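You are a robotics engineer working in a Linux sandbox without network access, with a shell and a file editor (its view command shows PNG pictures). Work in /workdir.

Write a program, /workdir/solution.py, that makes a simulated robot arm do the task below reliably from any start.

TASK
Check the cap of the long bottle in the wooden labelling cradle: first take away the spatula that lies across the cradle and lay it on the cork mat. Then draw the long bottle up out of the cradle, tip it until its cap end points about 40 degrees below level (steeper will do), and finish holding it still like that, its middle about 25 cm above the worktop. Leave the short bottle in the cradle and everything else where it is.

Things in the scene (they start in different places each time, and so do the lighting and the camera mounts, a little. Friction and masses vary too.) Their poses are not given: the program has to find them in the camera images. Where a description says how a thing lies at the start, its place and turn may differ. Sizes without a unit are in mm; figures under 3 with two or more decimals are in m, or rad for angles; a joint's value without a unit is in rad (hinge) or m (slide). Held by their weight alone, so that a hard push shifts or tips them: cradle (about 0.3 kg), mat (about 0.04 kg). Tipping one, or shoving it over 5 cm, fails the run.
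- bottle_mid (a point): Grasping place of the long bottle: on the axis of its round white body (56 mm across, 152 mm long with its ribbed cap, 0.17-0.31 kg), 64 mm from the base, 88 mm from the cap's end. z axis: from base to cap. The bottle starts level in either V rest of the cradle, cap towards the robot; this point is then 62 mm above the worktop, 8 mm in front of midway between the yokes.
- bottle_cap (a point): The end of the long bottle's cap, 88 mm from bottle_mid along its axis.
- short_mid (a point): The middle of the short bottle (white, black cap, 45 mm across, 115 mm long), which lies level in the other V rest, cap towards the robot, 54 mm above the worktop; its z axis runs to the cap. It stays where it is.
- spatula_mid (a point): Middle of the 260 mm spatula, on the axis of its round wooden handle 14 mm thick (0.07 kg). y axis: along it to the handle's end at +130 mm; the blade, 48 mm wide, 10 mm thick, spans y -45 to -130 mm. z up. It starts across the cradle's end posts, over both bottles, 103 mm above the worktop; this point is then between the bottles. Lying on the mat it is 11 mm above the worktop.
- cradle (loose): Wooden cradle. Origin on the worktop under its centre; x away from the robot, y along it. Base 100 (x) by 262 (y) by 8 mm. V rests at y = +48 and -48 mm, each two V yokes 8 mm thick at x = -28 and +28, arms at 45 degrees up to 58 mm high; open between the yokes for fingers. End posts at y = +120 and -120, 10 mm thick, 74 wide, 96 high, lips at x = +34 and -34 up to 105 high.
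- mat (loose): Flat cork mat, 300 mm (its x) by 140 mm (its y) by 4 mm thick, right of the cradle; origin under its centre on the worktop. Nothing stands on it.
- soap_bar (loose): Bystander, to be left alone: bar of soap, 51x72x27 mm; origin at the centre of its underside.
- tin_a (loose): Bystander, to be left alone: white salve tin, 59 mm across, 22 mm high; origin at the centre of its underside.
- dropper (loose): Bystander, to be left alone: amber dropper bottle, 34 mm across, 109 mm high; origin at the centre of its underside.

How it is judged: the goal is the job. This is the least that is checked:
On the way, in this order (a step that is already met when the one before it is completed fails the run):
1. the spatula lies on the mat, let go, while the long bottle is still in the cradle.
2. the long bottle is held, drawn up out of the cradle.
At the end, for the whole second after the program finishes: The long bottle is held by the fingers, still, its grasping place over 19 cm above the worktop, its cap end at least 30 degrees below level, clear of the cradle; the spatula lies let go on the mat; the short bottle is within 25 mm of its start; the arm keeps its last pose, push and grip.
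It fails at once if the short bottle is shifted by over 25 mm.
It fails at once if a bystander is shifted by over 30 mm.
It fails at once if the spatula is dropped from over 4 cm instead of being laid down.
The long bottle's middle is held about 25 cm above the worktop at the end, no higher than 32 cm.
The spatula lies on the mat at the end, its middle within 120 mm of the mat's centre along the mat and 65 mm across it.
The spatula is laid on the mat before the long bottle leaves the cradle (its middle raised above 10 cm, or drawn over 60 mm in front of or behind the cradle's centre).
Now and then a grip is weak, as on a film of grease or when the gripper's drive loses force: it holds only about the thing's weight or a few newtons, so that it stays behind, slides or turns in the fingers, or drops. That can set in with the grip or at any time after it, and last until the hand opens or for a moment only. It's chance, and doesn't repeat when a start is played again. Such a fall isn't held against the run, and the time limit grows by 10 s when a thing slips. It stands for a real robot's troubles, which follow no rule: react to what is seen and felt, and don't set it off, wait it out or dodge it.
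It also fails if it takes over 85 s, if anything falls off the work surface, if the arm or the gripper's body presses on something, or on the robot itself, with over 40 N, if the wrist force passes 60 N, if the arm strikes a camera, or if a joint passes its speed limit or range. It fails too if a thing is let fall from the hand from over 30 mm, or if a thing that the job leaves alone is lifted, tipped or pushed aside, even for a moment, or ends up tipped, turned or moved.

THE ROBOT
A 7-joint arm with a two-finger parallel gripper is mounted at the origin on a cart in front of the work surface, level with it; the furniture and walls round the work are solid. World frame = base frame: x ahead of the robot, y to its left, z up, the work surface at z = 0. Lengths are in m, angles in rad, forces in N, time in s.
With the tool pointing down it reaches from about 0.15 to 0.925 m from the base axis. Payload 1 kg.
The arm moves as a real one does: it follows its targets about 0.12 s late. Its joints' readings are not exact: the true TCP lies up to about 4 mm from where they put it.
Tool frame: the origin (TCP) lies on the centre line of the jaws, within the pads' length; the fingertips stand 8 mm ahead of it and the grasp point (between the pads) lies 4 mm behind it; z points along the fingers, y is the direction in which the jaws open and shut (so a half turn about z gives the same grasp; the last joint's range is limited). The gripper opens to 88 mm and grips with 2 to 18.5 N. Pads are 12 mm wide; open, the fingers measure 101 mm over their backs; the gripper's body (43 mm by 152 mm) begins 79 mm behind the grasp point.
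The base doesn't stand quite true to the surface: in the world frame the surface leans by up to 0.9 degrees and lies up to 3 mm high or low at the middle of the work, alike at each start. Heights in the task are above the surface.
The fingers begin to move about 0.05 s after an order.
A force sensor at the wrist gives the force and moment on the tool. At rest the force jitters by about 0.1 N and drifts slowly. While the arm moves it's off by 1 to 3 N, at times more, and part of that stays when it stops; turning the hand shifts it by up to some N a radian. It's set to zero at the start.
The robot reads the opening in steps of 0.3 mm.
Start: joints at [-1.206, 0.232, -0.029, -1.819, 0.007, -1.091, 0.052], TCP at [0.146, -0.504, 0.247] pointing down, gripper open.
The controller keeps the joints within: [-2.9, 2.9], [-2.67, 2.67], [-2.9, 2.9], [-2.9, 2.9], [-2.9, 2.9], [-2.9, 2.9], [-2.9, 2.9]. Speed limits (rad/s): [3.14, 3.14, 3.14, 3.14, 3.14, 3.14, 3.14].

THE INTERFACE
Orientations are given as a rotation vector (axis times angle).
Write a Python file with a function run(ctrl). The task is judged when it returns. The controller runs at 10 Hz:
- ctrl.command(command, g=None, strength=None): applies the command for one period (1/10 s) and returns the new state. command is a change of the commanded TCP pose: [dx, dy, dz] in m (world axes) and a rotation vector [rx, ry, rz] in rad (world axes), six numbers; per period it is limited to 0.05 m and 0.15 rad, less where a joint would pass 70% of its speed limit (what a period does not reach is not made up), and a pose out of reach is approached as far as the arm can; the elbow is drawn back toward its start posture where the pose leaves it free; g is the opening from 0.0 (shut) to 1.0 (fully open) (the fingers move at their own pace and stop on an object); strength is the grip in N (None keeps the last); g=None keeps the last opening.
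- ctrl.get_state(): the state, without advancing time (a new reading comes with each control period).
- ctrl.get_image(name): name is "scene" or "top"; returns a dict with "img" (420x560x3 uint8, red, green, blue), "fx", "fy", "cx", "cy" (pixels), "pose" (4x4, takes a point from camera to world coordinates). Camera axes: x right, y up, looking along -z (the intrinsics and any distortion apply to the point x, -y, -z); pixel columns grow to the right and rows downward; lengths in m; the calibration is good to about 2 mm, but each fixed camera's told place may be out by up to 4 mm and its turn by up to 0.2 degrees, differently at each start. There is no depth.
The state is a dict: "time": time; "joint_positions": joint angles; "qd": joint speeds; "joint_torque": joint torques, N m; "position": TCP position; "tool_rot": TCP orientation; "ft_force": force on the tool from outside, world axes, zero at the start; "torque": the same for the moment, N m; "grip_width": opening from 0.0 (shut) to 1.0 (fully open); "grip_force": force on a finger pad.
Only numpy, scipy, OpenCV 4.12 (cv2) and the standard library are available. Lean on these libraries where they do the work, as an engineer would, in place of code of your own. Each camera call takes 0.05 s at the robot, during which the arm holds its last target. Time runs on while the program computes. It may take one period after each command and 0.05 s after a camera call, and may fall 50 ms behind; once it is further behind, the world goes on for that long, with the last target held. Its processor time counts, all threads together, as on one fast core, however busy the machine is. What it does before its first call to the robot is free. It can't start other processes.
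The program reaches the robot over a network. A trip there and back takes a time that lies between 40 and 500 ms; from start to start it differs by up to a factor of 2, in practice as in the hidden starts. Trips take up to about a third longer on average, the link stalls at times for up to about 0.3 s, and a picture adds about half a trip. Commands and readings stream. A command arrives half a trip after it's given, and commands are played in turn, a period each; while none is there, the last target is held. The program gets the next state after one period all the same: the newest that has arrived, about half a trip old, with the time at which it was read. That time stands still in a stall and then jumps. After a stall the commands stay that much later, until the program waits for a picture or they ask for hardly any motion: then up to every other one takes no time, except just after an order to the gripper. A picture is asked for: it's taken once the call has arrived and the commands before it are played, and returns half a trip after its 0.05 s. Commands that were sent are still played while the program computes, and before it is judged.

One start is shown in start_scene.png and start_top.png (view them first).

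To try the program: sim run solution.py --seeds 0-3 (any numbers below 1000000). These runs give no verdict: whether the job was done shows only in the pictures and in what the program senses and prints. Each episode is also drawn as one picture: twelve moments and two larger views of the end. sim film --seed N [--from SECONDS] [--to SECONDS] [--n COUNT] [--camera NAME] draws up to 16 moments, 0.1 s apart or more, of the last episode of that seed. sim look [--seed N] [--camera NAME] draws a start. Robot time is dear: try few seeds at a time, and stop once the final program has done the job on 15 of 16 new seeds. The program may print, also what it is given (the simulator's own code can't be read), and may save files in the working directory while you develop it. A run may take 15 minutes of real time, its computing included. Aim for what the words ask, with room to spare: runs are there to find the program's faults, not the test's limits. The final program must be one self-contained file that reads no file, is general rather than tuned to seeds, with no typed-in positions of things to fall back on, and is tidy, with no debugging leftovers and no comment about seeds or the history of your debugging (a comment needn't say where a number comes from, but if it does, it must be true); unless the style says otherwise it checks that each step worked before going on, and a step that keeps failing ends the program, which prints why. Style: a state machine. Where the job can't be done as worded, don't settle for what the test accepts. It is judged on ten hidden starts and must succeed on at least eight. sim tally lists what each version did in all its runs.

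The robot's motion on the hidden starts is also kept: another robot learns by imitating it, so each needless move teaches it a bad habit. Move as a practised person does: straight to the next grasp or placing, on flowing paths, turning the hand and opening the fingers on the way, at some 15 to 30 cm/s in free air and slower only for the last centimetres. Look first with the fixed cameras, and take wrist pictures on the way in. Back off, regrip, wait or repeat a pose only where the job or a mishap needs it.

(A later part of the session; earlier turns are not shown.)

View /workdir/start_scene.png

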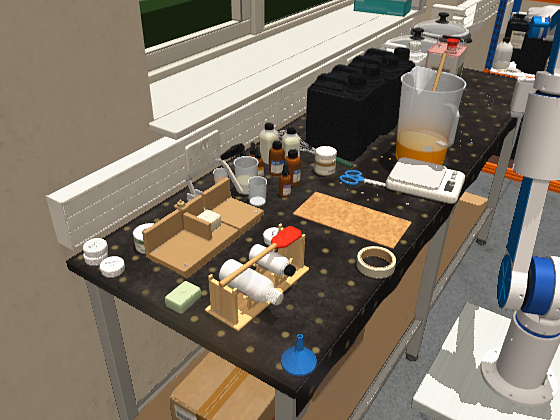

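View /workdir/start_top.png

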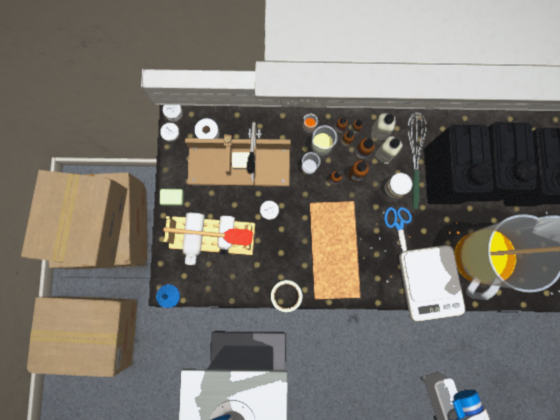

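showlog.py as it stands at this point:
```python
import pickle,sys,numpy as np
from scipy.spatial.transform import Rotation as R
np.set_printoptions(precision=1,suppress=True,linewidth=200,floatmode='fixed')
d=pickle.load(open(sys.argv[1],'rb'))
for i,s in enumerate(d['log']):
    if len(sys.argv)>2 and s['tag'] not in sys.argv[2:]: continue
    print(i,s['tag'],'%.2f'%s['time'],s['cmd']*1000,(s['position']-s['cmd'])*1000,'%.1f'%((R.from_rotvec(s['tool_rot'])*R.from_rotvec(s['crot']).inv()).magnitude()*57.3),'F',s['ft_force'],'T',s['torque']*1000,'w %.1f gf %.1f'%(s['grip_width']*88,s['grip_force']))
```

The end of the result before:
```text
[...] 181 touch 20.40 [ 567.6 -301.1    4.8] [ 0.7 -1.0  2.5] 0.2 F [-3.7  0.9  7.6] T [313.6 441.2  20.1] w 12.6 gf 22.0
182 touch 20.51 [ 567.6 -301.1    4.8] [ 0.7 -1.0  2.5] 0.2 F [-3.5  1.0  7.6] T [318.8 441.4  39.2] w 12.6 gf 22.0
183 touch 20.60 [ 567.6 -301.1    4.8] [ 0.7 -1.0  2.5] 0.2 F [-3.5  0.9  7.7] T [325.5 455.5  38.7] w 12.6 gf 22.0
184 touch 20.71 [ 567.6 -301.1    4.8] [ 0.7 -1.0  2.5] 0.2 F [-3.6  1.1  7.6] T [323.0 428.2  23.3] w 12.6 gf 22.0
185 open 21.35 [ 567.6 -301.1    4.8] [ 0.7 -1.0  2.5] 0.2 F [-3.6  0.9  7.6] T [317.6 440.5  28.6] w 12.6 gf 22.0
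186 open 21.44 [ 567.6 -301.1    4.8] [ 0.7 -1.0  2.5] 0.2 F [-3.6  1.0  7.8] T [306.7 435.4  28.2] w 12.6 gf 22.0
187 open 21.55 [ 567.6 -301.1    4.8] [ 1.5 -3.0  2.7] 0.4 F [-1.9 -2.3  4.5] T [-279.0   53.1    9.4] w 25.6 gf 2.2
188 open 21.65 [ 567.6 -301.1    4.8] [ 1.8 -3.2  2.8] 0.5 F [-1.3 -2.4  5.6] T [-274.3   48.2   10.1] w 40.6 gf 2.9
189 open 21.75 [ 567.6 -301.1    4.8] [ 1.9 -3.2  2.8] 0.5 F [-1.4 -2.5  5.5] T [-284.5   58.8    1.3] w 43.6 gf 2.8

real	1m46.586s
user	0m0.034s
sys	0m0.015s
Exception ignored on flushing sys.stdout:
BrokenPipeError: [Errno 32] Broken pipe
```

```bash
cd /workdir; python3 showlog.py data/e0.pkl | cut -c1-140 | tail -n +191 | awk 'NR%2==1'; cat > showpics.py <<'E'
import pickle,sys,numpy as np,cv2
d=pickle.load(open(sys.argv[1],'rb'))
keys=sys.argv[2:]
rows=[]
for k in keys:
    p=d['pics'][k]
    rows.append(np.vstack([cv2.resize(p['top']['img'][100:340,120:440],None,fx=1.5,fy=1.5,interpolation=cv2.INTER_CUBIC),cv2.resize(p['scene']['img'][60:350,150:470],None,fx=1.5,fy=1.5,interpolation=cv2.INTER_CUBIC)]))
while len(rows)%4: rows.append(rows[0]*0)
cv2.imwrite('pics/z.png',np.vstack([np.hstack(rows[i:i+4]) for i in range(0,len(rows),4)])[...,::-1])
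E
python3 showpics.py data/e0.pkl pre closed lift touch pre2 closed2 lift2 end
```

View /workdir/pics/z.png

View /workdir/pics/film_13_0.png

```text
190 open 21.85 [ 567.6 -301.1    4.8] [ 1.9 -3.2  2.8] 0.5 F [-1.2 -2.8  5.7] T [-297.8   56.2    6.0] w 43.9 gf 2.9
192 open 22.04 [ 567.6 -301.1    4.8] [ 1.9 -3.2  2.8] 0.5 F [-1.2 -2.5  5.6] T [-237.3    5.5   -0.8] w 43.9 gf 2.8
194 open 22.24 [ 567.6 -301.1    4.8] [ 1.9 -3.2  2.8] 0.5 F [-1.2 -2.3  5.3] T [-213.5   15.2    4.4] w 43.9 gf 2.7
196 app2 22.45 [ 567.6 -301.1   16.2] [ 1.9 -3.2 -8.6] 0.5 F [-1.0 -2.3  5.3] T [-202.2  -18.3   11.2] w 43.9 gf 2.7
198 app2 22.65 [ 567.6 -301.1   42.6] [ -0.5  -0.9 -32.0] 0.4 F [-2.0 -0.7 -0.1] T [-27.3  79.5  -2.9] w 73.5 gf 0.0
200 app2 22.84 [ 567.6 -301.1   84.1] [ -1.0   0.8 -52.8] 0.9 F [-0.6 -0.2 -0.7] T [-29.3  50.9  22.7] w 87.8 gf 0.0
202 app2 23.05 [ 567.0 -294.2  135.3] [  0.8  -6.5 -64.8] 1.1 F [-2.6 -1.1  0.9] T [-29.9  56.5   2.4] w 88.1 gf 0.0
204 app2 23.25 [ 564.2 -262.6  175.5] [  3.4 -34.9 -55.9] 1.2 F [-1.6 -1.0  0.4] T [-45.0  60.2  12.8] w 88.1 gf 0.0
206 app2 23.44 [ 559.8 -212.9  189.6] [  6.9 -63.9 -25.6] 1.3 F [-1.8 -0.3  0.3] T [-31.8  56.2  12.0] w 88.1 gf 0.0
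208 app2 23.65 [ 555.3 -160.8  190.0] [  8.2 -69.6  -1.1] 1.4 F [-2.1 -0.9 -0.5] T [-24.5  51.6   4.7] w 88.1 gf 0.0
210 app2 23.85 [ 550.7 -108.6  190.0] [  6.9 -70.8   2.4] 1.2 F [-0.8  0.1  0.6] T [-21.8  50.3   7.6] w 88.1 gf 0.0
212 app2 24.04 [546.1 -56.5 190.0] [  7.1 -72.9   2.4] 1.1 F [-2.5  0.2 -0.3] T [-24.1  62.4  12.3] w 88.1 gf 0.0
214 app2 24.06 [541.7  -6.1 184.5] [  11.1 -118.9    7.9] 1.8 F [-2.0 -0.0 -0.9] T [-12.0  43.6  10.8] w 88.1 gf 0.0
216 app2 24.45 [538.5  30.9 161.5] [  8.4 -87.5  30.4] 1.3 F [-1.9 -1.8  0.3] T [-83.0  58.5  15.0] w 88.1 gf 0.0
218 app2 24.65 [537.0  47.8 129.4] [  6.7 -66.2  57.9] 0.9 F [-2.1 -0.2  0.3] T [-0.9 61.3  8.9] w 88.1 gf 0.0
220 app2 24.84 [536.6  52.4 100.6] [  4.2 -31.5  70.3] 0.7 F [-0.3 -0.1 -0.4] T [11.6 56.5  9.8] w 88.1 gf 0.0
222 app2 25.05 [536.6  52.8  78.9] [ 2.0 -8.8 59.9] 0.4 F [-1.2 -0.4 -0.4] T [-8.7 63.3 11.6] w 88.1 gf 0.0
224 app2 25.25 [536.6  52.8  64.7] [ 1.3 -0.8 44.1] 0.3 F [-0.5 -1.7  0.4] T [-18.8  61.5   1.7] w 88.1 gf 0.0
226 app2 25.45 [536.6  52.8  58.0] [ 0.5 -0.5 26.5] 0.2 F [-1.6 -0.5 -0.2] T [-7.0 50.0 10.4] w 88.1 gf 0.0
228 app2 25.64 [536.6  52.8  58.0] [ 0.3 -0.7 10.8] 0.1 F [-1.7 -0.4 -0.2] T [-14.7  65.1  24.3] w 88.1 gf 0.0
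230 app2 25.84 [536.6  52.8  58.0] [ 0.1 -0.6  2.2] 0.1 F [-1.4 -0.6  0.2] T [-24.9  55.4  13.6] w 88.1 gf 0.0
232 app2 26.03 [536.6  52.8  58.0] [ 0.0 -0.5  0.9] 0.1 F [-1.3 -0.6  0.3] T [-26.6  40.0   6.1] w 88.1 gf 0.0
234 app2 26.24 [536.6  52.8  58.0] [-0.4 -0.6  0.6] 0.1 F [-1.6 -0.6  0.2] T [-22.6  51.0   9.2] w 88.1 gf 0.0
236 app2 26.44 [536.6  52.8  58.0] [-0.8 -0.6  0.4] 0.0 F [-1.4 -0.6  0.1] T [-19.7  45.9  10.4] w 88.1 gf 0.0
238 close2 27.53 [536.6  52.8  58.0] [ 0.1 -0.5  0.7] 0.1 F [-1.4 -0.6  0.1] T [-1.7 52.5 13.4] w 87.8 gf 0.0
240 close2 27.73 [536.6  52.8  58.0] [0.2 0.1 0.8] 0.1 F [-1.4  2.3  0.1] T [369.9  57.3  11.5] w 57.2 gf 0.8
242 close2 27.93 [536.6  52.8  58.0] [ 0.1 -0.2  0.8] 0.1 F [-1.7 -0.1  0.4] T [ 85.6  66.0 -13.4] w 54.9 gf 18.5
244 close2 28.13 [536.6  52.8  58.0] [ 0.1 -0.2  0.8] 0.1 F [-1.7  0.3  0.5] T [154.2  75.9   2.9] w 54.9 gf 18.5
246 close2 28.33 [536.6  52.8  58.0] [ 0.1 -0.2  0.8] 0.1 F [-1.6  0.5  0.5] T [188.1  84.6   1.3] w 54.9 gf 18.5
248 close2 28.42 [536.6  52.8  58.0] [ 0.1 -0.2  0.7] 0.1 F [-1.9  0.7  0.7] T [195.1  82.5   6.2] w 54.9 gf 18.5
250 close2 28.73 [536.6  52.8  58.0] [ 0.1 -0.2  0.7] 0.1 F [-1.8  0.9  0.8] T [273.1  92.1   1.8] w 54.9 gf 18.5
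252 lift2 29.64 [536.6  52.8  61.6] [ 0.1 -0.5 -2.9] 0.1 F [-1.3  1.0  0.4] T [268.4  40.9  50.1] w 54.9 gf 18.5
254 lift2 29.83 [536.6  52.8  79.4] [ -0.6  -0.9 -20.4] 0.1 F [-1.0  0.5 -2.0] T [128.6 -28.5  21.1] w 54.9 gf 18.5
256 lift2 30.04 [536.6  52.8 103.1] [ -1.3  -1.7 -30.8] 0.2 F [-1.4 -0.9 -2.5] T [-16.4  37.5   9.0] w 54.9 gf 18.5
258 lift2 30.15 [536.6  52.8 119.9] [ -0.3  -1.1 -34.4] 0.1 F [-2.0 -0.7 -1.7] T [-18.9  32.5   8.5] w 54.9 gf 18.5
260 lift2 30.45 [536.6  52.8 129.7] [  0.7  -0.5 -16.8] 0.2 F [-1.2 -0.6 -2.1] T [ 2.3 17.5 10.7] w 54.9 gf 18.5
262 lift2 30.64 [536.6  52.8 132.0] [ -0.4  -0.6 -10.8] 0.0 F [-1.8 -0.6 -2.3] T [-6.3 55.6 11.8] w 54.9 gf 18.5
264 lift2 30.84 [536.6  52.8 132.0] [ 0.3 -0.5 -1.3] 0.1 F [-1.2 -0.4 -2.0] T [-18.6  53.4  17.1] w 54.9 gf 18.5
266 lift2 31.05 [536.6  52.8 132.0] [ 0.0 -0.5  0.6] 0.1 F [-1.5 -0.4 -2.2] T [-11.4  34.5   4.1] w 54.9 gf 18.5
268 lift2 31.25 [536.6  52.8 132.0] [-0.1 -0.5  0.7] 0.1 F [-1.2 -0.5 -2.3] T [-13.7  41.7  13.5] w 54.9 gf 18.5
270 lift2 31.45 [536.6  52.8 132.0] [ 0.1 -0.5  0.8] 0.1 F [-1.2 -0.6 -2.0] T [-21.5  37.0  15.4] w 54.9 gf 18.5
272 lift2 31.65 [536.6  52.8 132.0] [ 0.1 -0.5  0.9] 0.1 F [-1.3 -0.6 -2.1] T [-11.1  48.1  10.6] w 54.9 gf 18.5
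274 tip 32.40 [536.6  52.8 135.9] [ 0.1 -0.5 -2.8] 0.3 F [-1.3 -0.4 -2.1] T [-12.4  46.4   2.7] w 54.9 gf 18.5
276 tip 32.60 [536.6  52.8 151.0] [  0.2  -0.4 -17.2] 3.5 F [-1.4 -0.8 -2.3] T [-8.0 45.9 -0.8] w 54.9 gf 18.5
278 tip 32.80 [536.6  52.8 166.6] [  0.9  -0.5 -20.0] 6.7 F [-1.4 -0.6 -2.1] T [-12.4 103.6  16.5] w 54.9 gf 18.5
280 tip 32.99 [536.6  52.8 182.3] [  0.5  -0.6 -20.3] 9.1 F [-1.5 -0.8 -2.5] T [  0.8 142.0   2.1] w 54.9 gf 18.5
282 tip 33.20 [536.6  52.8 197.9] [  0.4  -0.8 -19.5] 10.0 F [-0.6 -0.1 -2.4] T [  9.5 221.4  18.6] w 54.9 gf 18.5
284 tip 33.40 [536.6  52.8 213.6] [  0.2  -1.2 -19.5] 10.0 F [-1.5 -0.2 -2.3] T [ 17.8 310.1  -2.7] w 54.9 gf 18.5
286 tip 33.60 [536.6  52.8 229.3] [  0.3  -2.0 -19.3] 8.7 F [-0.5 -0.6 -2.9] T [  1.4 379.5 -12.2] w 54.9 gf 18.5
288 tip 33.80 [536.6  52.8 243.2] [  0.5  -2.5 -17.2] 6.3 F [-0.0 -1.0 -2.2] T [ 31.2 444.0   5.8] w 54.9 gf 18.5
290 tip 34.00 [536.6  52.8 250.0] [ 0.4 -2.0 -9.5] 2.9 F [-0.7 -0.8 -1.9] T [ 26.0 498.8   6.8] w 54.9 gf 18.5
292 tip 34.20 [536.6  52.8 250.0] [-0.4 -1.1 -1.2] 0.4 F [-0.9 -0.7 -3.1] T [ 21.5 535.2  -4.5] w 54.9 gf 18.5
294 tip 34.40 [536.6  52.8 250.0] [-0.2 -0.6  0.9] 0.1 F [-0.8 -0.6 -3.0] T [ 29.0 527.6   1.0] w 54.9 gf 18.5
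296 tip 34.59 [536.6  52.8 250.0] [ 0.0 -0.5  0.6] 0.0 F [-1.0 -0.7 -2.9] T [ 30.9 523.5  -1.2] w 54.9 gf 18.5
298 tip 34.79 [536.6  52.8 250.0] [ 0.1 -0.7  0.5] 0.0 F [-0.9 -0.3 -2.8] T [ 31.3 523.7   4.6] w 54.9 gf 18.5
300 tip 35.00 [536.6  52.8 250.0] [ 0.1 -0.7  0.5] 0.0 F [-0.9 -0.5 -2.9] T [ 23.3 539.1   3.3] w 54.9 gf 18.5
302 tip 35.20 [536.6  52.8 250.0] [ 0.1 -0.6  0.5] 0.0 F [-0.9 -0.5 -2.8] T [ 28.1 517.7 -13.2] w 54.9 gf 18.5
```

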